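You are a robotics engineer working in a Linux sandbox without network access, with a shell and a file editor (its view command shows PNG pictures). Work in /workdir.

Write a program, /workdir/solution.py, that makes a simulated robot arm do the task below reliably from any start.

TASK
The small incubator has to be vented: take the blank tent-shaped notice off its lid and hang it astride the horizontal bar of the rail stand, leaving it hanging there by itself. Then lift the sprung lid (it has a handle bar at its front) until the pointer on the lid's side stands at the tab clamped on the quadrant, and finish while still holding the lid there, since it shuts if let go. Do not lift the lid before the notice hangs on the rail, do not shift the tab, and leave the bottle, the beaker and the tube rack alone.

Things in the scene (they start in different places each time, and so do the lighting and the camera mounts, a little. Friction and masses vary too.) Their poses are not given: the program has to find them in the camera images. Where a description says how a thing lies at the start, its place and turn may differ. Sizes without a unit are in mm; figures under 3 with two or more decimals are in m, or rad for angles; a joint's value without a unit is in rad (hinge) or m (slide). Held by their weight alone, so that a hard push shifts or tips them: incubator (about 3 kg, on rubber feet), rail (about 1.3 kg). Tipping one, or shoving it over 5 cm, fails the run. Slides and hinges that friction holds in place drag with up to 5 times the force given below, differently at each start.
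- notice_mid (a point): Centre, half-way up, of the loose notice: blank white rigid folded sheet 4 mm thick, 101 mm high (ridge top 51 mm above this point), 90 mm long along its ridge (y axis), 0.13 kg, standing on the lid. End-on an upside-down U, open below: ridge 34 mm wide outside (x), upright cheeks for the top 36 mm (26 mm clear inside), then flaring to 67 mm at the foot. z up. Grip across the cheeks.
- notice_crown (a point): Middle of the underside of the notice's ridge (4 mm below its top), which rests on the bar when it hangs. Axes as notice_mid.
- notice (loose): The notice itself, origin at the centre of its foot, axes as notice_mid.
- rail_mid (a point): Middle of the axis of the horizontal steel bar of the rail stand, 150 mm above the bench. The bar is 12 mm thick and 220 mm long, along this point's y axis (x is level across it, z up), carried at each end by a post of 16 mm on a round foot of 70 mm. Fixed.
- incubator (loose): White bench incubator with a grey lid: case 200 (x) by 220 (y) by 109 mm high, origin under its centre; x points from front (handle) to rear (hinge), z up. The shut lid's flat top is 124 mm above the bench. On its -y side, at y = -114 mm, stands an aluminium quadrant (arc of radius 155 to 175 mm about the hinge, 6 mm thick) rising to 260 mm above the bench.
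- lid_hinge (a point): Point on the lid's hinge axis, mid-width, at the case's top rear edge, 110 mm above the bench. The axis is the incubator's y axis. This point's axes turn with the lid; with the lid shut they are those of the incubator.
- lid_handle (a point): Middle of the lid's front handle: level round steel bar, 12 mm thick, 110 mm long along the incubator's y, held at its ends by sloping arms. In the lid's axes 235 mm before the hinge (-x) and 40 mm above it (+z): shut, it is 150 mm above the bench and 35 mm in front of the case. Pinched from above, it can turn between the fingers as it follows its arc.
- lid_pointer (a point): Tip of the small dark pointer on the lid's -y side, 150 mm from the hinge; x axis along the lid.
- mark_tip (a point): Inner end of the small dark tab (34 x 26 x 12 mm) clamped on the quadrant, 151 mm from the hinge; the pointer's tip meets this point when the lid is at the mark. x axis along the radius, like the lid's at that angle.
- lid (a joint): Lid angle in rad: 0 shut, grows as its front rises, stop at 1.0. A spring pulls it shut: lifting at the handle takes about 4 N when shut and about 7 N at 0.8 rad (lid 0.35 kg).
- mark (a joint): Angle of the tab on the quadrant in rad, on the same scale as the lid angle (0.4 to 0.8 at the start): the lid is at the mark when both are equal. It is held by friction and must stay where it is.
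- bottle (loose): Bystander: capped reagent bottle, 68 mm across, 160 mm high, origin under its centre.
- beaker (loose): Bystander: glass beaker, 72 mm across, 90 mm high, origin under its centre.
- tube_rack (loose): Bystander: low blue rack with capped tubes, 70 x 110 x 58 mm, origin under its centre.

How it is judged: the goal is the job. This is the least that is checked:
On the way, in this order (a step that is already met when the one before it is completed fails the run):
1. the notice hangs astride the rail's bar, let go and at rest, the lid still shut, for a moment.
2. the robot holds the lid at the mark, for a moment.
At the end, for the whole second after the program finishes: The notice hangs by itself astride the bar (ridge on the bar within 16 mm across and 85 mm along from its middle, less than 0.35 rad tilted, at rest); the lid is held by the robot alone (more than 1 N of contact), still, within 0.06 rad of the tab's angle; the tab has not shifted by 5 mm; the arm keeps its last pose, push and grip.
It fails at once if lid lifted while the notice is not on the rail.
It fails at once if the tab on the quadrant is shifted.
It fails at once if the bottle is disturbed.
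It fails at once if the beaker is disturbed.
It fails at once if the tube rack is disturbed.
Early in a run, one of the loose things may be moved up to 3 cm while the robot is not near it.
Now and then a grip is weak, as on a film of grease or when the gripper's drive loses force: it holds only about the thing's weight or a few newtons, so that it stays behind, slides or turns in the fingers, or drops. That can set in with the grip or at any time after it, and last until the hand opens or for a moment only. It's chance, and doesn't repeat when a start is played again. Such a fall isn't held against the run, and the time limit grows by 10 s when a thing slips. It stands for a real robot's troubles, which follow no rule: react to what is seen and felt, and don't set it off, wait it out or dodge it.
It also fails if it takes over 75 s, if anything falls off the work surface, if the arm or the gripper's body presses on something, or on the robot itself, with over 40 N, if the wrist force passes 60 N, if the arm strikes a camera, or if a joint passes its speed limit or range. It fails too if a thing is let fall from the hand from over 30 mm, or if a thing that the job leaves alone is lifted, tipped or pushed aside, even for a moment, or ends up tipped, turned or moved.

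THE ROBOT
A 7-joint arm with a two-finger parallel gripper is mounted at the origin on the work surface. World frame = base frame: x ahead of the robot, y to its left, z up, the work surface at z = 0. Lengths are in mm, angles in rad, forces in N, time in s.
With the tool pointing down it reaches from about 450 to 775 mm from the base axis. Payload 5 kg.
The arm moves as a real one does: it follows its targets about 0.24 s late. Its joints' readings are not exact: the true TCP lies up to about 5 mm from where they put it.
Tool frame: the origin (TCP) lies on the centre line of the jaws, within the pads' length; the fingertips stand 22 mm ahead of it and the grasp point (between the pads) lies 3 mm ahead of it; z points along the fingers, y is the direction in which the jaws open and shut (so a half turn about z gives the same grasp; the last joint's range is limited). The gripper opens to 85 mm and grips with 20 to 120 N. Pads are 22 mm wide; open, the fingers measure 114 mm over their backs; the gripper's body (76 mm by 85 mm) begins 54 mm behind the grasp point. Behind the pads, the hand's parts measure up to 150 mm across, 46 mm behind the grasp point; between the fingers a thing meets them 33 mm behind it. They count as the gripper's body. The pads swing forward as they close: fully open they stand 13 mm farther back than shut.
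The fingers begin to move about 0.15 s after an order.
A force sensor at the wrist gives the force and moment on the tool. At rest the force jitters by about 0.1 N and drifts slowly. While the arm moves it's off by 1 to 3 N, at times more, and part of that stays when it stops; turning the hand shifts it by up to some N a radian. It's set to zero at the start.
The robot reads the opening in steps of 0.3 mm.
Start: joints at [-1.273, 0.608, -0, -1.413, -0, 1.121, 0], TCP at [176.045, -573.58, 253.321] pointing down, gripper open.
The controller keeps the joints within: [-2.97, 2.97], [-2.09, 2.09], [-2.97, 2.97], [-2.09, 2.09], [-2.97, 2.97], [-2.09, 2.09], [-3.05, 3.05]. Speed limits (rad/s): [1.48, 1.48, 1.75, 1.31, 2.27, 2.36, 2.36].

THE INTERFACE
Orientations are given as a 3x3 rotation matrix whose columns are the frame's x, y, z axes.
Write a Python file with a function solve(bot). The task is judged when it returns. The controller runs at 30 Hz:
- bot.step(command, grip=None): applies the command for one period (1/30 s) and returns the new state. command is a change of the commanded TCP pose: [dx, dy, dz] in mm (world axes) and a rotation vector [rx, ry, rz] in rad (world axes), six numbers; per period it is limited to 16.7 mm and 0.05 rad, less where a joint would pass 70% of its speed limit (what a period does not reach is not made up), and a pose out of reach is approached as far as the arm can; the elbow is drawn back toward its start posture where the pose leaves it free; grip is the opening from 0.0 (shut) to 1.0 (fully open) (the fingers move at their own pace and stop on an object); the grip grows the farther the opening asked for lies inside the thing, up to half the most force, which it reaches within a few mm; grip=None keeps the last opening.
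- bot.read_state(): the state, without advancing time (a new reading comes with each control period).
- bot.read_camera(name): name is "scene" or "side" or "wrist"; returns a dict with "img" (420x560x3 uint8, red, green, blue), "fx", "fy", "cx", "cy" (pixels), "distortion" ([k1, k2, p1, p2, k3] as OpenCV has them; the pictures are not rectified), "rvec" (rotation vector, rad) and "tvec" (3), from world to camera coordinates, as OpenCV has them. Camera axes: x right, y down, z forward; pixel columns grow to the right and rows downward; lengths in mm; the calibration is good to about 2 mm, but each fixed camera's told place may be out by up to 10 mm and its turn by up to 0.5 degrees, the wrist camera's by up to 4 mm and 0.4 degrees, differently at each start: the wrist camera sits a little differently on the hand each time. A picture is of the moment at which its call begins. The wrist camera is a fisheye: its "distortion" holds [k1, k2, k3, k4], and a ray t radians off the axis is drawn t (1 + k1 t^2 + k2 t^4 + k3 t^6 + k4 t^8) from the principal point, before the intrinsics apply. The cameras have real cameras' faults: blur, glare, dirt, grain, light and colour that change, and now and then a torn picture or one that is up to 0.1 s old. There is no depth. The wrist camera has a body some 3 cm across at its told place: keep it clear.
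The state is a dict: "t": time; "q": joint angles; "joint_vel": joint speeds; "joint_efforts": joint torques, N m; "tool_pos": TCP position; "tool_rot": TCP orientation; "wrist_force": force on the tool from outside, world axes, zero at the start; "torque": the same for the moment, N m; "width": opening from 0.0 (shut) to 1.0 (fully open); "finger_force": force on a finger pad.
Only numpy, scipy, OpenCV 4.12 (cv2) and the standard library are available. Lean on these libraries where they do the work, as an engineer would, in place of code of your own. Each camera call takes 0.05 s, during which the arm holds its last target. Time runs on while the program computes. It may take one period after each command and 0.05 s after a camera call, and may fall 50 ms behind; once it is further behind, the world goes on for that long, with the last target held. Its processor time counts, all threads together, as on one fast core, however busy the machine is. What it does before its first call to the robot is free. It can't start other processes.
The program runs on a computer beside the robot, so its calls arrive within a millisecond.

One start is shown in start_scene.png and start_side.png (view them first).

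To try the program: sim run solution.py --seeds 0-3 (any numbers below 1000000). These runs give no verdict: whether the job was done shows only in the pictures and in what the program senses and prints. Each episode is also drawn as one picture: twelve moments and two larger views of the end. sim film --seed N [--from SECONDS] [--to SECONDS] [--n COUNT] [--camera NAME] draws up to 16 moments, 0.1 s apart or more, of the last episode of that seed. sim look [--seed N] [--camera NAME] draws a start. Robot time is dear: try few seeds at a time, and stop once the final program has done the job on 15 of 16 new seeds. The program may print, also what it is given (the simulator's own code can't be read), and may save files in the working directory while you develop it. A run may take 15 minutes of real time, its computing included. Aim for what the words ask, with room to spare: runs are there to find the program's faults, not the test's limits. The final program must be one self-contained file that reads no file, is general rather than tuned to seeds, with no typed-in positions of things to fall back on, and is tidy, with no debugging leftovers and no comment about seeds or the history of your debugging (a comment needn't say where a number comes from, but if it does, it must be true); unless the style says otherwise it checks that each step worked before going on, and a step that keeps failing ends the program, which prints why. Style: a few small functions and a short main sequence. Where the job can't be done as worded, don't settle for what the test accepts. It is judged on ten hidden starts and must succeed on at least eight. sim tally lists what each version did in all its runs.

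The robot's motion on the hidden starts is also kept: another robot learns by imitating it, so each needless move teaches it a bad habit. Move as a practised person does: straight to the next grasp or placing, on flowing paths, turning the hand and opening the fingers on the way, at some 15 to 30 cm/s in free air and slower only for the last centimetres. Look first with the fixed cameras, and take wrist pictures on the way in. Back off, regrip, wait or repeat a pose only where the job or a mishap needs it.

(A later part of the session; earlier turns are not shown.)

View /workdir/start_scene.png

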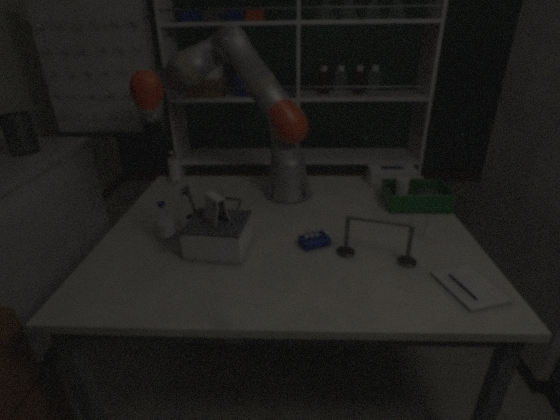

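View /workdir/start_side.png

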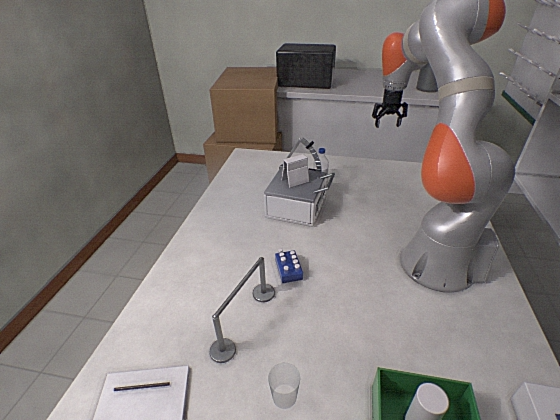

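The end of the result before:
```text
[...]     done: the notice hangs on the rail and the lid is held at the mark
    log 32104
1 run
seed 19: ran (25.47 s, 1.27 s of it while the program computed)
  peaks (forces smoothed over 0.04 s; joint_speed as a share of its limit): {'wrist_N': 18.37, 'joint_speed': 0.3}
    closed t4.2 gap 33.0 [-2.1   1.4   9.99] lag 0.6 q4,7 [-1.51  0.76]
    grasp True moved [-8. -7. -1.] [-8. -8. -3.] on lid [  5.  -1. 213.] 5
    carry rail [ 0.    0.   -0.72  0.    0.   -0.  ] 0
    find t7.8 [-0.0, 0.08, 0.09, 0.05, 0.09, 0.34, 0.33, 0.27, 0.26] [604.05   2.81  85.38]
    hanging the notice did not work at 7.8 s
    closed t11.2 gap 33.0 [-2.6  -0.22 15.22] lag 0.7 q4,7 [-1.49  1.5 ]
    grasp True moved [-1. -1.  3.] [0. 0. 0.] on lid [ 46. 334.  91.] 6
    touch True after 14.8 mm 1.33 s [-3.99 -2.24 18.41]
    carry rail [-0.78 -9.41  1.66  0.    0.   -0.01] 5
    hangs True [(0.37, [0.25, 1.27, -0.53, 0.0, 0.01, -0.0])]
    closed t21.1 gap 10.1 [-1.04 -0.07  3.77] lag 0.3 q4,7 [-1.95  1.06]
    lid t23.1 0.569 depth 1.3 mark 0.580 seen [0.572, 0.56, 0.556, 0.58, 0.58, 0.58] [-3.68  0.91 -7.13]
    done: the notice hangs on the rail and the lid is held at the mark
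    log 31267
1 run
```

```bash
cd /workdir; cat part1.py part2.py > solution.py; cat solution.py; awk 'length>120' solution.py | wc -l
```

```text
"""Vent the incubator: hang its notice on the rail, then hold its lid at the mark.

Things are found by matching edge models to the pictures: roughly with the fixed cameras, then
closely with the wrist camera on the way in. Poses are 4x4 matrices; units are mm, rad, N and s.
"""
from functools import lru_cache

import cv2
import numpy as np
from scipy.spatial.transform import Rotation

cv2.setNumThreads(0)
RANDOM = np.random.default_rng(0)
X, Y, Z = np.eye(3)
HALF_TURN = np.arange(24) * np.pi / 24
inv, norm = np.linalg.inv, np.linalg.norm

LID_TOP, QUADRANT_TOP, BAR_TOP = 124, 265, 156
FOOT, CROWN, RIDGE = 88, 9, 13           # the notice's foot is below the place of the grip, the rest above it
HINGE = np.array([100.0, 0, 110])       # in the incubator's axes
HANDLE = np.array([-235.0, 0, 40])      # in the lid's axes


class Failure(Exception):
    """A step cannot be done."""


# ---------------------------------------------------------------- poses

def pose(position=(0, 0, 0), turn=(0, 0, 0)):
    T = np.eye(4)
    T[:3, :3], T[:3, 3] = cv2.Rodrigues(np.array(turn, float))[0], position
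    return T


def poses(offsets):
    """One pose for each row of (position, rotation vector)."""
    T = np.tile(np.eye(4), (len(offsets), 1, 1))
    T[:, :3, :3], T[:, :3, 3] = Rotation.from_rotvec(offsets[:, 3:]).as_matrix(), offsets[:, :3]
    return T


def offset(A, B):
    """Position and rotation vector of pose B in the axes of pose A."""
    T = inv(A) @ B
    return np.r_[T[:3, 3], Rotation.from_matrix(T[:3, :3]).as_rotvec()]


def unit(v):
    return v / norm(v)


# ---------------------------------------------------------------- edge models
# A model gives the edges that show from `eye`, as rows of (point, tangent, sign). Sign 1: darker
# on the left of the tangent as seen from the eye; -1: darker on the right; 0: either; between: likely.

def line(a, b, sign=0, step=10):
    a, b = np.array(a, float), np.array(b, float)
    n = max(2, int(norm(b - a) / step))
    return np.c_[np.linspace(a, b, 2 * n + 1)[1::2], np.tile([*unit(b - a), sign], (n, 1))]


def rod(a, b, radius, eye, sign=0, step=10):
    a, b = np.array(a, float), np.array(b, float)
    side = radius * unit(np.cross(b - a, eye - a))
    return np.vstack([line(a + side, b + side, sign, step), line(b - side, a - side, sign, step)])


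def arc(centre, u, v, radius, angles):
    c, s = np.cos(angles)[:, None], np.sin(angles)[:, None]
    return np.c_[centre + radius * (c * u + s * v), c * v - s * u, 0 * c]


def dark_box(low, high, eye, step):
    corners = np.stack(np.meshgrid(*zip(low, high)), -1).reshape(-1, 3).astype(float)
    ahead = unit(corners.mean(0) - eye)
    right = unit(np.cross(ahead, Y + X / 7))
    rays = (corners - eye) @ np.c_[right, np.cross(ahead, right), ahead]
    hull = cv2.convexHull(np.float32(rays[:, :2] / rays[:, 2:]), returnPoints=False).ravel()
    return np.vstack([line(corners[i], corners[j], 1, step) for i, j in zip(hull, np.roll(hull, 1))])


def lid_edges(eye):
    """The lid and its pointer, in the lid's axes."""
    return np.vstack([dark_box((-198, -107.5, 1), (-2, 107.5, 14), eye, 10),
                      line((-117, -129, 9), (-117, -110, 9), 1, 4), line((-146, -129, 8), (-117, -129, 8), 1, 6)])


def incubator_edges(eye):
    """The shut lid, its handle and the quadrant."""
    bar, centre = HINGE + HANDLE, HINGE - 114 * Y
    strut = np.array([-np.cos(1.05), 0, np.sin(1.05)])
    return np.vstack([lid_edges(eye - HINGE) + np.r_[HINGE, 0, 0, 0, 0],
                      rod(bar - 50 * Y, bar + 50 * Y, 6, eye, 0.7, 8),
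                      *[rod(bar + y * Y, (-96, y, 131), 5.5, eye, 0.7) for y in (-55, 55)],
                      rod(centre + 30 * strut, centre + 150 * strut, 6, eye, step=20),
                      *[arc(centre, -X, Z, r, np.linspace(0.2, 1, 8)) for r in (155, 175)]])


def case_edges(eye):
    """The incubator with the sides of its case, for a view from afar."""
    feet = np.array([(-100, -110, 2), (100, -110, 2), (100, 110, 2), (-100, 110, 2)])
    sides = [(a, b) for a, b in zip(feet, np.roll(feet, -1, 0)) if np.cross(b - a, Z) @ (eye - a) > 0]
    return np.vstack([incubator_edges(eye), *[line(a, b, step=16) for a, b in sides],
                      *[line(p, p + 100 * Z, step=20) for side in sides for p in side]])


def tab_edges(eye):
    """The tab, in the axes that the lid has at the mark: like the pointer, it is centred 6.5 mm above the hinge."""
    return dark_box((-184.5, -132, 1), (-153, -108.5, 12), eye, 3)


def rail_edges(eye):
    """The rail stand, from the bench under the middle of its bar."""
    edges = [rod((0, -105, 150), (0, 105, 150), 6, eye, 0.3)]
    for y in (-110, 110):
        edges += [rod((0, y, 20), (0, y, 140), 8, eye, step=20),
                  arc(np.array([0, y, 6]), X, Y, 35, np.arange(14) * np.pi / 7)]
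    return np.vstack(edges)


def notice_edges(eye):
    """The notice, from the place of the grip between its cheeks."""
    half = np.array([(33.5, 0, -FOOT), (17, 0, RIDGE - 36), (17, 0, RIDGE)])
    profile = np.vstack([half * (-1, 1, 1), half[::-1]])
    faces = list(zip(profile, profile[1:]))
    shows = [np.cross(b - a, Y) @ (eye - a) > 0 for a, b in faces]
    edges = [line(p - 45 * Y, p + 45 * Y, step=8) for i, p in enumerate(profile) if any(shows[max(i - 1, 0):i + 1])]
    for (a, b), shown in zip(faces, shows):
        for end in (-45 * Y, 45 * Y):
            facing = (eye - end) @ end > 0
            if shown or facing:
                edges.append(line(a + end, b + end, step=6 if a[2] != b[2] else 3))
            if facing and a[2] != b[2]:
                inward = -4 * np.sign(a[0]) * X
                edges.append(line(a + end + inward, b + end + inward, step=6))
    edges = np.vstack(edges)
    rays = eye - edges[:, :3]
    at_ridge = edges[:, :3] + rays * (RIDGE - edges[:, 2:3]) / np.maximum(rays[:, 2:], 1e-6)
    return edges[(abs(at_ridge[:, :2]) > (16.9, 44.9)).any(1)]


def pad_edges(eye):
    """The pads of the fully open hand, in the tool's axes."""
    return np.vstack([edge for s, y in ((-1, -42.5), (1, 42.5)) for edge in (
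        line((10, y, 6), (-10, y, 6), s, 2), line((-11, y, 5), (-11, y, -15), s, 2),
        line((11, y, 4), (11, y, -24), 0, 3), line((11, y + s, 6), (11, y + 6 * s, 6), 0, 1))])


# ---------------------------------------------------------------- matching

@lru_cache
def rectifier(fx, fy, cx, cy, *distortion):
    """Camera matrix of the rectified picture, and the maps that make it."""
    K = np.array([[fx, 0, cx], [0, fy, cy], [0, 0, 1]])
    if len(distortion) == 5:
        return K, cv2.initUndistortRectifyMap(K, np.array(distortion), None, K, (560, 420), cv2.CV_16SC2)
    wide = np.array([[fx, 0, 360], [0, fy, 300], [0, 0, 1]])
    return wide, cv2.fisheye.initUndistortRectifyMap(K, np.array(distortion), np.eye(3), wide, (720, 480), cv2.CV_16SC2)


class View:
    """The mean of a camera's shots, as a pyramid of edge directions."""

    def __init__(self, shots, smooth=0.7):
        shot = shots[0]
        K, maps = rectifier(shot["fx"], shot["fy"], shot["cx"], shot["cy"], *shot["distortion"])
        to_camera = pose(shot["tvec"], shot["rvec"])
        self.P, self.eye = K @ to_camera[:3], inv(to_camera)[:, 3]
        grey = np.mean([cv2.cvtColor(s["img"], cv2.COLOR_RGB2GRAY) for s in shots], 0, dtype=np.float32)
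        grey = cv2.remap(grey, *maps, cv2.INTER_LINEAR, borderMode=cv2.BORDER_REPLICATE)
        self.grey = grey / (1 + float(np.percentile(grey[::8, ::8], 85)))
        light = cv2.GaussianBlur(cv2.log(self.grey + 0.15), (0, 0), smooth)
        gx, gy = cv2.Sobel(light, -1, 1, 0, scale=1 / 8), cv2.Sobel(light, -1, 0, 1, scale=1 / 8)
        energy = gx * gx + gy * gy
        grain = float(np.clip(4 * np.median(energy[::8, ::8]), 0.012 ** 2, 0.025 ** 2))
        strength = np.sqrt(cv2.dilate(energy, None) + grain)
        gx, gy = gx / strength, gy / strength
        self.levels = [cv2.merge([gx, gy, gx * gx - gy * gy, 2 * gx * gy])]

    def shift(self, error):
        """Correct the camera's place, given that it shows things displaced by `error`."""
        self.P, self.eye = self.P @ pose(error), pose(-error) @ self.eye

    def pixels(self, T, points):
        h = np.c_[points, np.ones(len(points))] @ (self.P @ T).T
        return np.int32(h[:, :2] / np.maximum(h[:, 2:], 1))

    def hide(self, T, corners):
        """Ignore what lies behind the convex body with these corners, given in the axes of T."""
        cv2.fillConvexPoly(self.levels[0], cv2.convexHull(self.pixels(T, corners)), (0, 0, 0, 0))
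        del self.levels[1:]

    def share(self, model, T):
        """The part of a model that is in the picture and not hidden."""
        spots = np.float32(self.pixels(T, self.edges(model, T)[:, :3]))
        return cv2.remap(self.levels[0], spots[None], None, cv2.INTER_NEAREST).any(2).mean()

    def edges(self, model, T):
        return np.float32(model((inv(T) @ self.eye)[:3]))

    def score(self, edges, Ts, level):
        """For each pose, how well the picture bears the edges out: 0 not at all, 1 fully."""
        while len(self.levels) <= level:
            self.levels.append(cv2.pyrDown(self.levels[-1]))
        P = np.float32(self.P @ Ts).transpose(1, 0, 2)
        h, d = P[..., :3] @ edges[:, :3].T + P[..., 3:], P[..., :3] @ edges[:, 3:6].T
        u, v = h[:2] / np.maximum(h[2], 1)
        nx, ny = v * d[2] - d[1], d[0] - u * d[2]
        length = np.sqrt(nx * nx + ny * ny) + 1e-6
        nx, ny = nx / length, ny / length
        f = cv2.remap(self.levels[level], u / 2 ** level, v / 2 ** level, cv2.INTER_LINEAR)
        signed = f[..., 0] * nx + f[..., 1] * ny
        either = f[..., 2] * (nx * nx - ny * ny) + 2 * f[..., 3] * nx * ny
        agreement = edges[:, 6] * signed + (1 - abs(edges[:, 6])) * either
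        return np.average(agreement, 1, length)     # a foreshortened edge counts for less


def fit(views, model, T, spread, coarsest=2, count=200):
    """(score, pose) of the best match about T, by the cross-entropy method; spread is in T's axes."""
    edges = [view.edges(model, T) for view in views]
    spread = np.array(spread, float)
    finest = np.minimum(spread, (0.6, 0.6, 0.6, 0.006, 0.006, 0.006))
    draws = np.vstack([RANDOM.normal(size=(2 * count, 6)), RANDOM.uniform(-3, 3, (3 * count, 6))]) * spread
    for stage in np.arange(coarsest, -2.1, -0.5):
        draws = np.clip(draws, -3 * spread, 3 * spread)
        Ts = T @ poses(draws)
        scores = np.mean([view.score(e, Ts, max(int(stage), 0)) for view, e in zip(views, edges)], 0)
        scores -= 0.006 * ((draws / (spread + 1e-9)) ** 2).sum(1)
        best = np.argsort(-scores)[:count // 10]
        elite = draws[best]
        steps = elite[RANDOM.integers(len(elite), size=(3, count))]
        jitter = RANDOM.normal(size=(count, 6)) * finest * 2 ** stage
        draws = np.vstack([elite, steps[0] + 0.6 * (steps[1] - steps[2]) + jitter])
    return scores[best[0]], Ts[best[0]]


def best_of(matches):
    return max(matches, key=lambda match: match[0])


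def search(views, model, xs, ys, z, yaws, base=np.eye(4), allowed=None, level=2):
    """(score, pose) of a thing that stands somewhere on a grid in the axes of base."""
    places = np.array([(x, y, z) for x in xs for y in ys if allowed is None or allowed(x, y)])
    found = []
    for yaw in yaws:
        Ts = np.tile(pose(turn=yaw * Z), (len(places), 1, 1))
        Ts[:, :3, 3] = places
        Ts = base @ Ts
        scores = sum(view.score(view.edges(model, Ts[len(Ts) // 2]), Ts, level) for view in views)
        found.append((scores.max(), Ts[scores.argmax()]))
    found.sort(key=lambda f: -f[0])
    return best_of(fit(views, model, T, (6, 6, 0, 0, 0, 0.05), 1, 80) for _, T in found[:4])


def align(views, T):
    """Make the fixed views agree on the incubator near T. Returns its pose and each view's error."""
    side = fit(views[1:], case_edges, T, (16, 16, 0, 0, 0, 0.08))[1]
    seen = [fit(views[:1], case_edges, side, (16, 13, 0, 0, 0, 0.01), 1)[1], side]
    tops = [S[:3, 3] + LID_TOP * Z for S in seen]
    rays = [unit(top - view.eye[:3]) for top, view in zip(tops, views)]
    across = [(np.eye(3) - np.outer(ray, ray))[:, :2] for ray in rays]
    place = np.linalg.lstsq(np.vstack(across), np.concatenate([a @ S[:2, 3] for a, S in zip(across, seen)]))[0]
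    T = side.copy()
    T[:2, 3] = place
    errors = [(S - T)[:3, 3] for S in seen]
    for view, error in zip(views, errors):
        view.shift(error)
    return T, errors


class Thing:
    """A thing's pose, kept as the median of its last three sightings by the wrist camera."""

    def __init__(self, model, T, wide, close, least):
        self.model, self.wide, self.close, self.least = model, wide, close, least
        self.expect(T)

    def expect(self, T):
        self.expected, self.pose, self.sightings = T, T, []

    def track(self, view, frame=np.eye(4)):
        """Look widely about the expected pose and closely about the last; poses are in `frame`."""
        score, T = best_of([fit([view], self.model, frame @ self.expected, self.wide, 2, 200),
                            fit([view], self.model, frame @ self.pose, self.close, 1, 100)])
        if score < self.least * max(view.share(self.model, T), 0.3):
            return False
        self.pose = T = inv(frame) @ T
        self.sightings.append(T)
        if len(self.sightings) >= 3:
            self.pose = T @ poses(np.median([[offset(T, S)] for S in self.sightings[-3:]], 0))[0]
        return True


# ---------------------------------------------------------------- the robot

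PERIOD = 1 / 30
OPENING = 85
FINGERS = 22        # from the TCP to the fingertips
WRIST = 277         # from the wrist joint to the TCP


def elbow_angle(T):
    """Bend of the elbow at tool pose T (upper arm 420, forearm 400, shoulder 360 high)."""
    reach = norm(T[:3, 3] - WRIST * T[:3, 2] - 360 * Z)
    return np.arccos(np.clip((reach ** 2 - 420 ** 2 - 400 ** 2) / (2 * 420 * 400), -1, 1))


def capped(v, most):
    return v * min(1, most / (norm(v) + 1e-9))


class Robot:
    def __init__(self, bot):
        self.bot, self.state = bot, bot.read_state()
        self.target = self.hand
        self.velocity, self.spin = np.zeros(3), np.zeros(3)
        self.grip, self.last_look = 1.0, -1.0
        self.mount_error, self.unloaded = np.zeros(3), np.zeros(3)

    @property
    def hand(self):
        T = pose(self.state["tool_pos"])
        T[:3, :3] = self.state["tool_rot"]
        return T

    @property
    def gap(self):
        return self.state["width"] * OPENING

    @property
    def force(self):
        return np.array(self.state["wrist_force"])

    def step(self, move=np.zeros(3), turn=np.zeros(3)):
        self.state = self.bot.step(np.r_[move, turn], self.grip)
        self.target = self.moved(move, turn)
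        self.velocity, self.spin = move / PERIOD, turn / PERIOD

    def moved(self, move, turn):
        T = pose(self.target[:3, 3] + move, turn)
< truncated lines 342-428 >
...     return view

    def glance(self, every=0.25):
        """A wrist view if the last one is old enough, else None."""
        return self.look() if self.state["t"] - self.last_look >= every else None

    def fixed_views(self):
        return [View([self.bot.read_camera("scene") for _ in range(3)], smooth=1.0),
                View([self.bot.read_camera("side") for _ in range(2)])]


def from_above(T):
    """The hand pointing down at T, its jaws along T's x axis and its camera on T's -y side."""
    return T @ pose(turn=np.pi * unit(X - Y))


def at_height(T, z):
    return pose((z - T[2, 3]) * Z) @ T


def handy_way_round(T, near):
    """T, or T turned by half about its z axis: the one for which the wrist turns less from `near`."""
    def cost(S):
        x_axis = from_above(S)[:3, 0]
        from_outward = np.arccos(np.clip(x_axis[:2] @ unit(S[:2, 3]) / norm(x_axis[:2]), -1, 1))
        return -x_axis @ near[:3, 0] + 10 * (from_outward > 2.75)
    return min(T, T @ pose(turn=np.pi * Z), key=cost)


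def distance(A, B):
    """Between two poses, seen from above."""
    return norm(A[:2, 3] - B[:2, 3])


def come_down_on(robot, thing, goal, height, watch, within=0.5):
    """Travel at height() and come down on goal(), while watch() keeps the thing in sight.

    False if the thing is not seen, if watch() turns true or if the hand bumps into something.
    """
    def above():
        return at_height(goal(), height())

    if not robot.glide(above, within=30, watch=watch):
        return False
    deadline = robot.state["t"] + 2
    while len(thing.sightings) < 2:
        if robot.state["t"] > deadline or watch():
            return False
        robot.steer(above())
    rest = robot.force

    def bumped():
        return norm(robot.force - rest) > 9

    if (robot.glide(goal, 170, 28, lambda: bumped() or watch(), plumb=4)
            and robot.glide(goal, 90, within, bumped, plumb=4)):
        return True
    robot.halt()
    return False


# ---------------------------------------------------------------- the scene

def found(match, name):
    if match[0] < 0.12:
        raise Failure(f"the {name} is not to be seen")
    return match[1]


class Scene:
    """What the fixed cameras show at the start, kept up to date by the wrist camera."""

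    def __init__(self, robot):
        views = robot.fixed_views()
        xs, ys, on_lid = np.arange(420, 780, 5), np.arange(-460, 460, 5), np.arange(-78, 79, 6)
        box = found(search(views, case_edges, xs[::3], ys[::3], 0, np.arange(-0.6, 0.61, 0.15)), "incubator")
        box, self.view_errors = align(views, box)
        rail = found(search(views, rail_edges, xs[::2], ys[::2], 0, np.arange(-0.75, 0.76, 0.125), level=1,
                            allowed=lambda x, y: norm(box[:2, 3] - (x, y)) > 220), "rail")
        notice = found(search(views, notice_edges, on_lid, on_lid, LID_TOP + FOOT, HALF_TURN, box, level=1), "notice")
        self.incubator = Thing(incubator_edges, box, (16, 16, 2.5, 0, 0, 0.06), (3, 3, 1.5, 0, 0, 0.015), 0.26)
        self.notice = Thing(notice_edges, notice, (17, 17, 2.5, 0, 0, 0.12), (3, 3, 1.5, 0, 0, 0.04), 0.3)
        self.rail = Thing(rail_edges, rail, (16, 18, 0, 0, 0, 0.04), (2, 2, 0, 0, 0, 0.012), 0.24)
        self.marks = []
        self.read_mark(views[1], box)

    def fixed_views(self, robot):
        views = robot.fixed_views()
        for view, error in zip(views, self.view_errors):
            view.shift(error)
        return views

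    def refresh_rail(self, robot):
        """See whether the rail has been moved: the notice in the hand hides most of it from the wrist."""
        score, T = fit(self.fixed_views(robot), rail_edges, self.rail.pose, self.rail.wide)
        if score > 0.2:
            self.rail.expect(T)

    def read_mark(self, view, incubator):
        """Add the tab's angle to the readings, if it shows well."""
        angles = np.arange(0.34, 0.86, 0.004)
        Ts = incubator @ pose(HINGE) @ poses(np.outer(angles, [0, 0, 0, 0, 1, 0]))
        rough = view.score(view.edges(tab_edges, Ts[len(Ts) // 2]), Ts, 1).argmax()
        scores = view.score(view.edges(tab_edges, Ts[rough]), Ts, 0)
        if scores.max() > 0.4:
            self.marks.append(angles[scores.argmax()])

    @property
    def mark(self):
        if not self.marks:
            raise Failure("the tab is not to be seen")
        return np.median(self.marks[-5:])

    def track_incubator(self, view):
        if self.incubator.track(view):
            self.read_mark(view, self.incubator.sightings[-1])

    def skyline(self, a, b, radius):
        """Height of the tallest thing that a body of this radius passes over between poses a and b."""
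        ya, yb = ((inv(self.incubator.pose) @ T)[1, 3] for T in (a, b))
        return QUADRANT_TOP if min(ya, yb) - radius < -108 and max(ya, yb) + radius > -132 else BAR_TOP

    def hung_pose(self):
        return self.rail.pose @ pose((BAR_TOP - CROWN) * Z)


# ---------------------------------------------------------------- the notice

GRASP = from_above(np.eye(4))       # the hand in the notice's axes
HOVER = 14                          # the arm is stiff: from this far above, the notice is set down slowly
NOTICE_HULL = [(s * x, y, z) for x, z in ((36, -FOOT), (19, RIDGE + 2)) for s in (-1, 1) for y in (-48, 48)]


def grasp_notice(robot, scene):
    notice = scene.notice
    notice.expect(handy_way_round(notice.pose, robot.target))
    height = max(scene.skyline(robot.target, notice.pose, 75), notice.pose[2, 3] + RIDGE + 25) + FINGERS + 28

    def grasp():
        return notice.pose @ GRASP

    def watch():
        if distance(robot.hand, notice.pose) < 260 and (view := robot.glance()):
            notice.track(view)
            scene.track_incubator(view)

    robot.set_gap(58)
    if not come_down_on(robot, notice, grasp, lambda: height, watch):
        return False
    return abs(robot.close(meanwhile=lambda: scene.refresh_rail(robot)) - 34) < 4


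class Load(Thing):
    """The notice in the hand, with its pose in the tool's axes."""

    def __init__(self, robot, rail):
        super().__init__(notice_edges, inv(GRASP), (0.5, 3, 10, 0.13, 0, 0), (0.5, 2, 2, 0.03, 0, 0), 0.22)
        self.robot, self.rail, self.sightings = robot, rail, [self.pose] * 2

    @property
    def slide(self):
        """How it has moved in the fingers, leaving out what is within the noise of the sightings."""
        moved = offset(self.expected, self.pose)
        return np.where(abs(moved) > (0, 5, 7, 0.07, 0, 0), moved, 0)

    def slipping(self):
        return self.slide[2] < -9 or abs(self.slide[3]) > 0.15 or self.robot.state["finger_force"] < 12

    def lost(self):
        """Keep the notice and the rail in sight, and tell whether the fingers have closed on nothing."""
        if view := self.robot.glance():
            hand = self.robot.hand
            self.track(view, hand)
            if distance(hand, self.rail.pose) < 250:
                view.hide(hand @ self.pose, NOTICE_HULL)
                self.rail.track(view)
        return self.robot.gap < 25

    def hand_for(self, T, above):
        """The hand's pose that holds the notice that much above pose T."""
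        return pose(above * Z) @ T @ inv(self.expected @ poses(self.slide[None])[0])

    def height_over(self, obstacle):
        return obstacle + 32 + FOOT - min(self.slide[2], 0)


def carry_notice(robot, scene):
    """Set the gripped notice astride the bar. If it slips early on or the way fails, stand it back."""
    rail, load, stand = scene.rail, Load(robot, scene.rail), robot.target @ inv(GRASP)
    floor = LID_TOP if stand[2, 3] - FOOT > LID_TOP / 2 else 0
    rail.expect(at_height(rail.pose, stand[2, 3] - FOOT - floor))     # on the bench as the arm reckons it

    def height(goal=rail.pose):
        return load.height_over(scene.skyline(robot.target, goal, 62))

    def amiss():
        early = 2 * distance(robot.target, stand) < distance(robot.target, rail.pose)
        return load.lost() or (early and load.slipping())

    if (robot.rise(height(), amiss)
            and come_down_on(robot, rail, lambda: load.hand_for(scene.hung_pose(), HOVER), height, amiss, 1.5)
            and touch_down(robot)):
        return
    if robot.gap > 25:
        print("standing the notice back for a new grip")
        cruise = height(stand) if distance(robot.target, stand) > 20 else robot.target[2, 3]
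        if (robot.rise(cruise - 15, load.lost)
                and come_down_on(robot, load, lambda: load.hand_for(stand, 45), lambda: cruise, load.lost)
                and robot.glide(lambda: load.hand_for(stand, HOVER), 40, 3, load.lost)):
            touch_down(robot)


def touch_down(robot):
    """Creep down from HOVER above its place until the load is felt to rest; False if it is not."""
    start, forces = robot.target, []

    def resting():
        forces.append(robot.force[2])
        return forces[-1] - np.median(forces[-10:]) > 2.2 or robot.gap < 25

    for depth, speed in ((HOVER - 2, 18), (HOVER + 8, 8)):
        if not robot.glide(lambda: pose(-depth * Z) @ start, speed, 1, resting):
            robot.halt()
            return True
    return False


def notice_hangs(robot, scene):
    for _ in range(3):
        score, T = fit([robot.look()], notice_edges, scene.hung_pose(), (2, 8, 1.5, 0, 0.07, 0.01))
        if score > 0.18 and abs(offset(scene.hung_pose(), T)[4]) < 0.2:
            return True
    return False


def find_notice(robot, scene):
    """Find the notice after a mishap: where it stood, or upright and within the hand's reach nearby."""
    box, rail = scene.incubator.pose, scene.rail.pose

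    def free(x, y):
        place = box @ (x, y, 0, 1)
        across, along = (inv(rail) @ place)[:2]
        return (abs(x + 20) > 170 or abs(y) > 165) and (abs(across) > 85 or abs(along) > 190) and norm(place[:2]) > 440

    view = robot.look()
    score, T = fit([view], notice_edges, scene.notice.pose, scene.notice.wide)
    if score < 0.35:
        views, (x, y) = [*scene.fixed_views(robot), view], (inv(box) @ robot.hand)[:2, 3]
        around, on_lid = np.arange(-200, 201, 9), np.arange(-90, 91, 9)
        score, T = best_of([search(views, notice_edges, on_lid, on_lid, LID_TOP + FOOT, HALF_TURN, box),
                            search(views, notice_edges, x + around, y + around, FOOT, HALF_TURN, box, free)])
    if score < 0.24:
        raise Failure("the notice has fallen and does not stand upright where it can be gripped")
    scene.notice.expect(T)


def hang_notice(robot, scene):
    gripped = grasp_notice(robot, scene)
    if gripped:
        carry_notice(robot, scene)
    robot.set_gap(58)
    robot.hold(0.35)
    robot.rise(min(robot.target[2, 3] + 65, 310))
    if gripped and distance(robot.hand, scene.rail.pose) < 120 and notice_hangs(robot, scene):
        return True
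    robot.rise(300)
    robot.hold(0.5)
    find_notice(robot, scene)
    return False


# ---------------------------------------------------------------- the lid

def handle_at(incubator, angle):
    return (incubator @ pose(HINGE, angle * Y) @ pose(HANDLE))[:3, 3]


def grasp_handle(robot, scene):
    incubator = scene.incubator
    incubator.expect(incubator.pose)
    lean = np.clip((460 - norm(handle_at(incubator.pose, 0)[:2])) / WRIST, 0, 0.3)   # spares the elbow

    def grasp():
        return from_above(incubator.pose @ pose(HINGE + HANDLE, lean * Y) @ pose(-3 * Z))

    def height():
        return max(scene.skyline(robot.target, grasp(), 50) + FINGERS + 22, 235)

    def watch():
        if distance(robot.hand, grasp()) < 200 and (view := robot.glance()):
            scene.track_incubator(view)

    robot.set_gap(38)
    if not come_down_on(robot, incubator, grasp, height, watch):
        return False
    return abs(robot.close() - 11) < 4


def turn_lid(robot, scene, start, end):
    """Take the handle along its arc, giving way to forces across the arc; False if it slips out."""
    box = scene.incubator.pose
    steps = round((0.5 + abs(end - start) / 0.45) / PERIOD)
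    angles = start + (end - start) * (1 - np.cos(np.pi * np.minimum(np.arange(steps + 10) / steps, 1))) / 2
    for a, b in zip(angles, angles[1:]):
        move = handle_at(box, b) - handle_at(box, a)
        roll = -7 * (b - a) * robot.target[:3, 2]       # the bar rolls along a pad as it turns
        across = np.array([unit(handle_at(box, a) - (box @ pose(HINGE))[:3, 3]), box[:3, 1]])
        push = across @ (robot.force - robot.unloaded)
        give = 0.4 * PERIOD * (push - np.clip(push, -1, 1)) @ across
        robot.step(move + roll + give)
        if robot.gap < 5:
            return False
    return True


def read_lid(robot, scene, about):
    """The held lid's angle and how far its bar is ahead of the TCP. Reads the tab again, too.

    The bar is on the hand's centre line, so each angle puts the hinge in another place. The angle
    is the one that the picture bears out or, failing that, the one that leaves the hinge where it was.
    """
    view, hand, box = robot.look(), robot.hand, scene.incubator.pose
    angles = about + np.arange(-0.13, 0.06, 0.003)
    bars = np.array([handle_at(box, angle) for angle in angles])
    depths = (bars[:, 2] - hand[2, 3]) / hand[2, 2]
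    shifts = (hand[:3, 3] + np.outer(depths, hand[:3, 2]) - bars) @ box[:3, 0]
    lids = np.array([box @ pose(HINGE + shift * X, angle * Y) for shift, angle in zip(shifts, angles)])
    scores = view.score(view.edges(lid_edges, lids[len(lids) // 2]), lids, 0)
    best = scores.argmax() if scores.max() > 0.14 else abs(shifts).argmin()
    scene.read_mark(view, box @ pose(shifts[best] * X))
    return angles[best], depths[best]


def open_lid(robot, scene):
    if grasp_handle(robot, scene):
        angle = 0
        for _ in range(3):
            if not turn_lid(robot, scene, angle, scene.mark):
                break
            angle, depth = read_lid(robot, scene, scene.mark)
            if depth > 14 or robot.state["finger_force"] < 12:
                print("the handle is slipping: lowering the lid for a new grip")
                turn_lid(robot, scene, angle, 0.02)
                break
            if abs(scene.mark - angle) < 0.025:
                return True
    robot.set_gap(38)
    robot.hold(0.35)
    return False


# ---------------------------------------------------------------- the job

def insist(step, name, robot, scene):
    for _ in range(4):
        if step(robot, scene):
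            return
        print(f"{name} did not work at {robot.state['t']:.1f} s")
    raise Failure(f"{name} keeps failing")


def solve(bot):
    robot = Robot(bot)
    try:
        robot.calibrate_camera()
        scene = Scene(robot)
        insist(hang_notice, "hanging the notice", robot, scene)
        insist(open_lid, "holding the lid at the mark", robot, scene)
        print("done: the notice hangs on the rail and the lid is held at the mark")
    except Failure as why:
        print("stopped:", why)
0
```

```bash
cd /workdir; python3 - <<'E'
s=open('part1.py').read()
s=s.replace('''        self.grey = grey / (1 + float(np.percentile(grey[::8, ::8], 85)))
        light = cv2.GaussianBlur(cv2.log(self.grey + 0.15), (0, 0), smooth)''','''        white = 1 + float(np.percentile(grey[::8, ::8], 85))
        light = cv2.GaussianBlur(cv2.log(grey / white + 0.15), (0, 0), smooth)''')
s=s.replace("FOOT, CROWN, RIDGE = 88, 9, 13           # the notice's foot is below the place of the grip, the rest above it","FOOT, CROWN, RIDGE = 88, 9, 13          # from where the notice is gripped: down to its foot, up to the others")
s=s.replace('''"""(score, pose) of the best match about T, by the cross-entropy method; spread is in T's axes."""''','''"""(score, pose) of the best match about T, by a coarse-to-fine random search; spread is in T's axes."""''')
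s=s.replace("    found = []\n","    peaks = []\n").replace("found.append(","peaks.append(").replace("found.sort(key=lambda f: -f[0])","peaks.sort(key=lambda peak: -peak[0])").replace("in found[:4]","in peaks[:4]")
s=s.replace("    return edges[(abs(at_ridge[:, :2]) > (16.9, 44.9)).any(1)]","    return edges[(abs(at_ridge[:, :2]) > (16.9, 44.9)).any(1)]      # without those that the ridge hides")
open('part1.py','w').write(s)
s=open('part2.py').read()
s=s.replace('''by the wrist camera."""

    def __init__(self, model, T, wide, close, least):
        self.model, self.wide, self.close, self.least = model, wide, close, least
''','''by the wrist camera.

    A sighting needs the score `least` over the part that shows, taken to be at least the share `shown`.
    """

    def __init__(self, model, T, wide, close, least, shown=0.75):
        self.model, self.wide, self.close, self.least, self.shown = model, wide, close, least, shown
''').replace("T), 0.3):","T), self.shown):").replace("0.012), 0.24)","0.012), 0.24, shown=0.3)")
a=s.index("def open_lid");b=s.index("# ---------------------------------------------------------------- the job")
s=s[:a]+'''def open_lid(robot, scene):
    angle, held = 0, grasp_handle(robot, scene)
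    for _ in range(3):
        held = held and turn_lid(robot, scene, angle, scene.mark)
        if not held:
            break
        angle, depth = read_lid(robot, scene, scene.mark)
        if depth > 14 or robot.state["finger_force"] < 12:      # the bar is slipping out
            break
        if abs(scene.mark - angle) < 0.025:
            print(f"the lid is held at {angle:.3f} rad, the tab is at {scene.mark:.3f} rad")
            return True
    if held:
        print("lowering the lid for a new grip")
        turn_lid(robot, scene, angle, 0.02)
    robot.set_gap(38)
    robot.hold(0.35)
    return False


'''+s[b:]
s=s.replace('''        print("done: the notice hangs on the rail and the lid is held at the mark")\n''','').replace('''        return True
    robot.rise(300)''','''        print("the notice hangs on the rail")
        return True
    robot.rise(300)''')
s=s.replace('''"""T, or T turned by half about its z axis: the one for which the wrist turns less from `near`."""''','''"""T, or T turned by half about its z axis: the one that the wrist, within its range, reaches sooner."""''').replace("handy_way_round(T, near)","handy_way_round(T, hand)").replace("@ near[:3, 0]","@ hand[:3, 0]")
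s=s.replace('''def hang_notice(robot, scene):
''','''def hang_notice(robot, scene):
    """One try. After a miss the hand is free and the notice has been found again."""
''').replace('''def open_lid(robot, scene):
''','''def open_lid(robot, scene):
    """One try. After a miss the hand is open and the lid shut."""
''')
open('part2.py','w').write(s)
E
cat part1.py part2.py > solution.py; python3 -m py_compile solution.py && sim run solution.py --seeds 100-107
```

```text
seed 100: ran (19.06 s, 0.54 s of it while the program computed)
  peaks (forces smoothed over 0.04 s; joint_speed as a share of its limit): {'wrist_N': 12.85, 'joint_speed': 0.41}
  printed:
    the notice hangs on the rail
    the lid is held at 0.516 rad, the tab is at 0.520 rad
seed 101: ran (17.07 s, 0.47 s of it while the program computed)
  peaks (forces smoothed over 0.04 s; joint_speed as a share of its limit): {'wrist_N': 18.99, 'joint_speed': 0.38}
  printed:
    the notice hangs on the rail
    the lid is held at 0.486 rad, the tab is at 0.496 rad
seed 102: ran (18.87 s, 0.49 s of it while the program computed)
  peaks (forces smoothed over 0.04 s; joint_speed as a share of its limit): {'wrist_N': 14.06, 'joint_speed': 0.44}
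  printed:
    the notice hangs on the rail
    the lid is held at 0.438 rad, the tab is at 0.448 rad
seed 103: ran (17.36 s, 0.61 s of it while the program computed)
  peaks (forces smoothed over 0.04 s; joint_speed as a share of its limit): {'wrist_N': 22.25, 'joint_speed': 0.38}
  printed:
    the notice hangs on the rail
    the lid is held at 0.537 rad, the tab is at 0.548 rad
seed 104: ran (19.2 s, 0.48 s of it while the program computed)
  peaks (forces smoothed over 0.04 s; joint_speed as a share of its limit): {'wrist_N': 18.59, 'joint_speed': 0.29}
  printed:
    the notice hangs on the rail
    the lid is held at 0.411 rad, the tab is at 0.424 rad
seed 105: ran (21.15 s, 0.52 s of it while the program computed)
  peaks (forces smoothed over 0.04 s; joint_speed as a share of its limit): {'wrist_N': 15.91, 'joint_speed': 0.28}
  printed:
    the notice hangs on the rail
    the lid is held at 0.543 rad, the tab is at 0.544 rad
seed 106: ran (17.67 s, 0.49 s of it while the program computed)
  peaks (forces smoothed over 0.04 s; joint_speed as a share of its limit): {'wrist_N': 10.21, 'joint_speed': 0.49}
  printed:
    the notice hangs on the rail
    the lid is held at 0.418 rad, the tab is at 0.428 rad
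seed 107: ran (19.2 s, 0.48 s of it while the program computed)
  peaks (forces smoothed over 0.04 s; joint_speed as a share of its limit): {'wrist_N': 12.25, 'joint_speed': 0.34}
  printed:
    the notice hangs on the rail
    the lid is held at 0.479 rad, the tab is at 0.492 rad
seed 100 drawn, picture: /workdir/pics/film_53_100.png
seed 101 drawn, picture: /workdir/pics/film_53_101.png
seed 102 drawn, picture: /workdir/pics/film_53_102.png
seed 103 drawn, picture: /workdir/pics/film_53_103.png
seed 104 drawn, picture: /workdir/pics/film_53_104.png
seed 105 drawn, picture: /workdir/pics/film_53_105.png
seed 106 drawn, picture: /workdir/pics/film_53_106.png
seed 107 drawn, picture: /workdir/pics/film_53_107.png
8 run
```

```bash
cd /workdir; sim run solution.py --seeds 108-115 | grep -v 'drawn\|printed:'; sim tally | tail -4; python3 -c "
import cv2,glob,numpy as np
for k,rg in enumerate((range(100,108),range(108,116))):
    T=[]
    for s in rg:
        im=cv2.imread(glob.glob('pics/film_*_%d.png'%s)[0]);t=np.hstack([im[675:1000,130:450],im[740:1125,700:1080][:325] if 0 else cv2.resize(im[760:1125,680:1060],(338,325)),cv2.resize(im[510:630,970:1140],(460,325),interpolation=cv2.INTER_CUBIC)])
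        cv2.putText(t,str(s),(5,40),0,.8,(0,255,255),2);T.append(t)
    cv2.imwrite('e%d.png'%k,np.vstack([np.hstack(T[i:i+2]) for i in range(0,8,2)]))"
```

View /workdir/e0.png

View /workdir/e1.png

```text
seed 108: ran (20.05 s, 0.5 s of it while the program computed)
  peaks (forces smoothed over 0.04 s; joint_speed as a share of its limit): {'wrist_N': 31.37, 'joint_speed': 0.35}
    the notice hangs on the rail
    the lid is held at 0.745 rad, the tab is at 0.752 rad
seed 109: ran (18.37 s, 0.56 s of it while the program computed)
  peaks (forces smoothed over 0.04 s; joint_speed as a share of its limit): {'wrist_N': 12.82, 'joint_speed': 0.38}
    the notice hangs on the rail
    the lid is held at 0.700 rad, the tab is at 0.704 rad
seed 110: ran (19.22 s, 0.47 s of it while the program computed)
  peaks (forces smoothed over 0.04 s; joint_speed as a share of its limit): {'wrist_N': 15.77, 'joint_speed': 0.46}
    the notice hangs on the rail
    the lid is held at 0.716 rad, the tab is at 0.720 rad
seed 111: ran (21.14 s, 0.56 s of it while the program computed)
  peaks (forces smoothed over 0.04 s; joint_speed as a share of its limit): {'wrist_N': 14.17, 'joint_speed': 0.29}
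    the notice hangs on the rail
    the lid is held at 0.567 rad, the tab is at 0.580 rad
seed 112: ran (20.1 s, 0.55 s of it while the program computed)
  peaks (forces smoothed over 0.04 s; joint_speed as a share of its limit): {'wrist_N': 16.7, 'joint_speed': 0.28}
    the notice hangs on the rail
    the lid is held at 0.701 rad, the tab is at 0.700 rad
seed 113: ran (20.89 s, 0.64 s of it while the program computed)
  peaks (forces smoothed over 0.04 s; joint_speed as a share of its limit): {'wrist_N': 17.02, 'joint_speed': 0.3}
    the notice hangs on the rail
    the lid is held at 0.700 rad, the tab is at 0.708 rad
seed 114: ran (17.06 s, 0.51 s of it while the program computed)
  peaks (forces smoothed over 0.04 s; joint_speed as a share of its limit): {'wrist_N': 15.22, 'joint_speed': 0.29}
    the notice hangs on the rail
    the lid is held at 0.439 rad, the tab is at 0.440 rad
seed 115: ran (36.18 s, 0.57 s of it while the program computed)
  peaks (forces smoothed over 0.04 s; joint_speed as a share of its limit): {'wrist_N': 12.89, 'joint_speed': 0.49}
    standing the notice back for a new grip
    hanging the notice did not work at 19.1 s
    the notice hangs on the rail
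    the lid is held at 0.497 rad, the tab is at 0.504 rad
8 run
version 14, dev.py: 1 runs, on seeds 14; peak wrist force 12 N, highest fall 0 mm, largest shift of a thing to be left alone 0 mm
version 15, dev.py: 1 runs, on seeds 18; peak wrist force 22 N, highest fall 0 mm, largest shift of a thing to be left alone 0 mm
version 16, dev.py: 1 runs, on seeds 19; peak wrist force 18 N, highest fall 150 mm, largest shift of a thing to be left alone 0 mm
version 17, solution.py as it stands: 16 runs, on seeds 100-115; peak wrist force 31 N, highest fall 0 mm, largest shift of a thing to be left alone 1 mm
```

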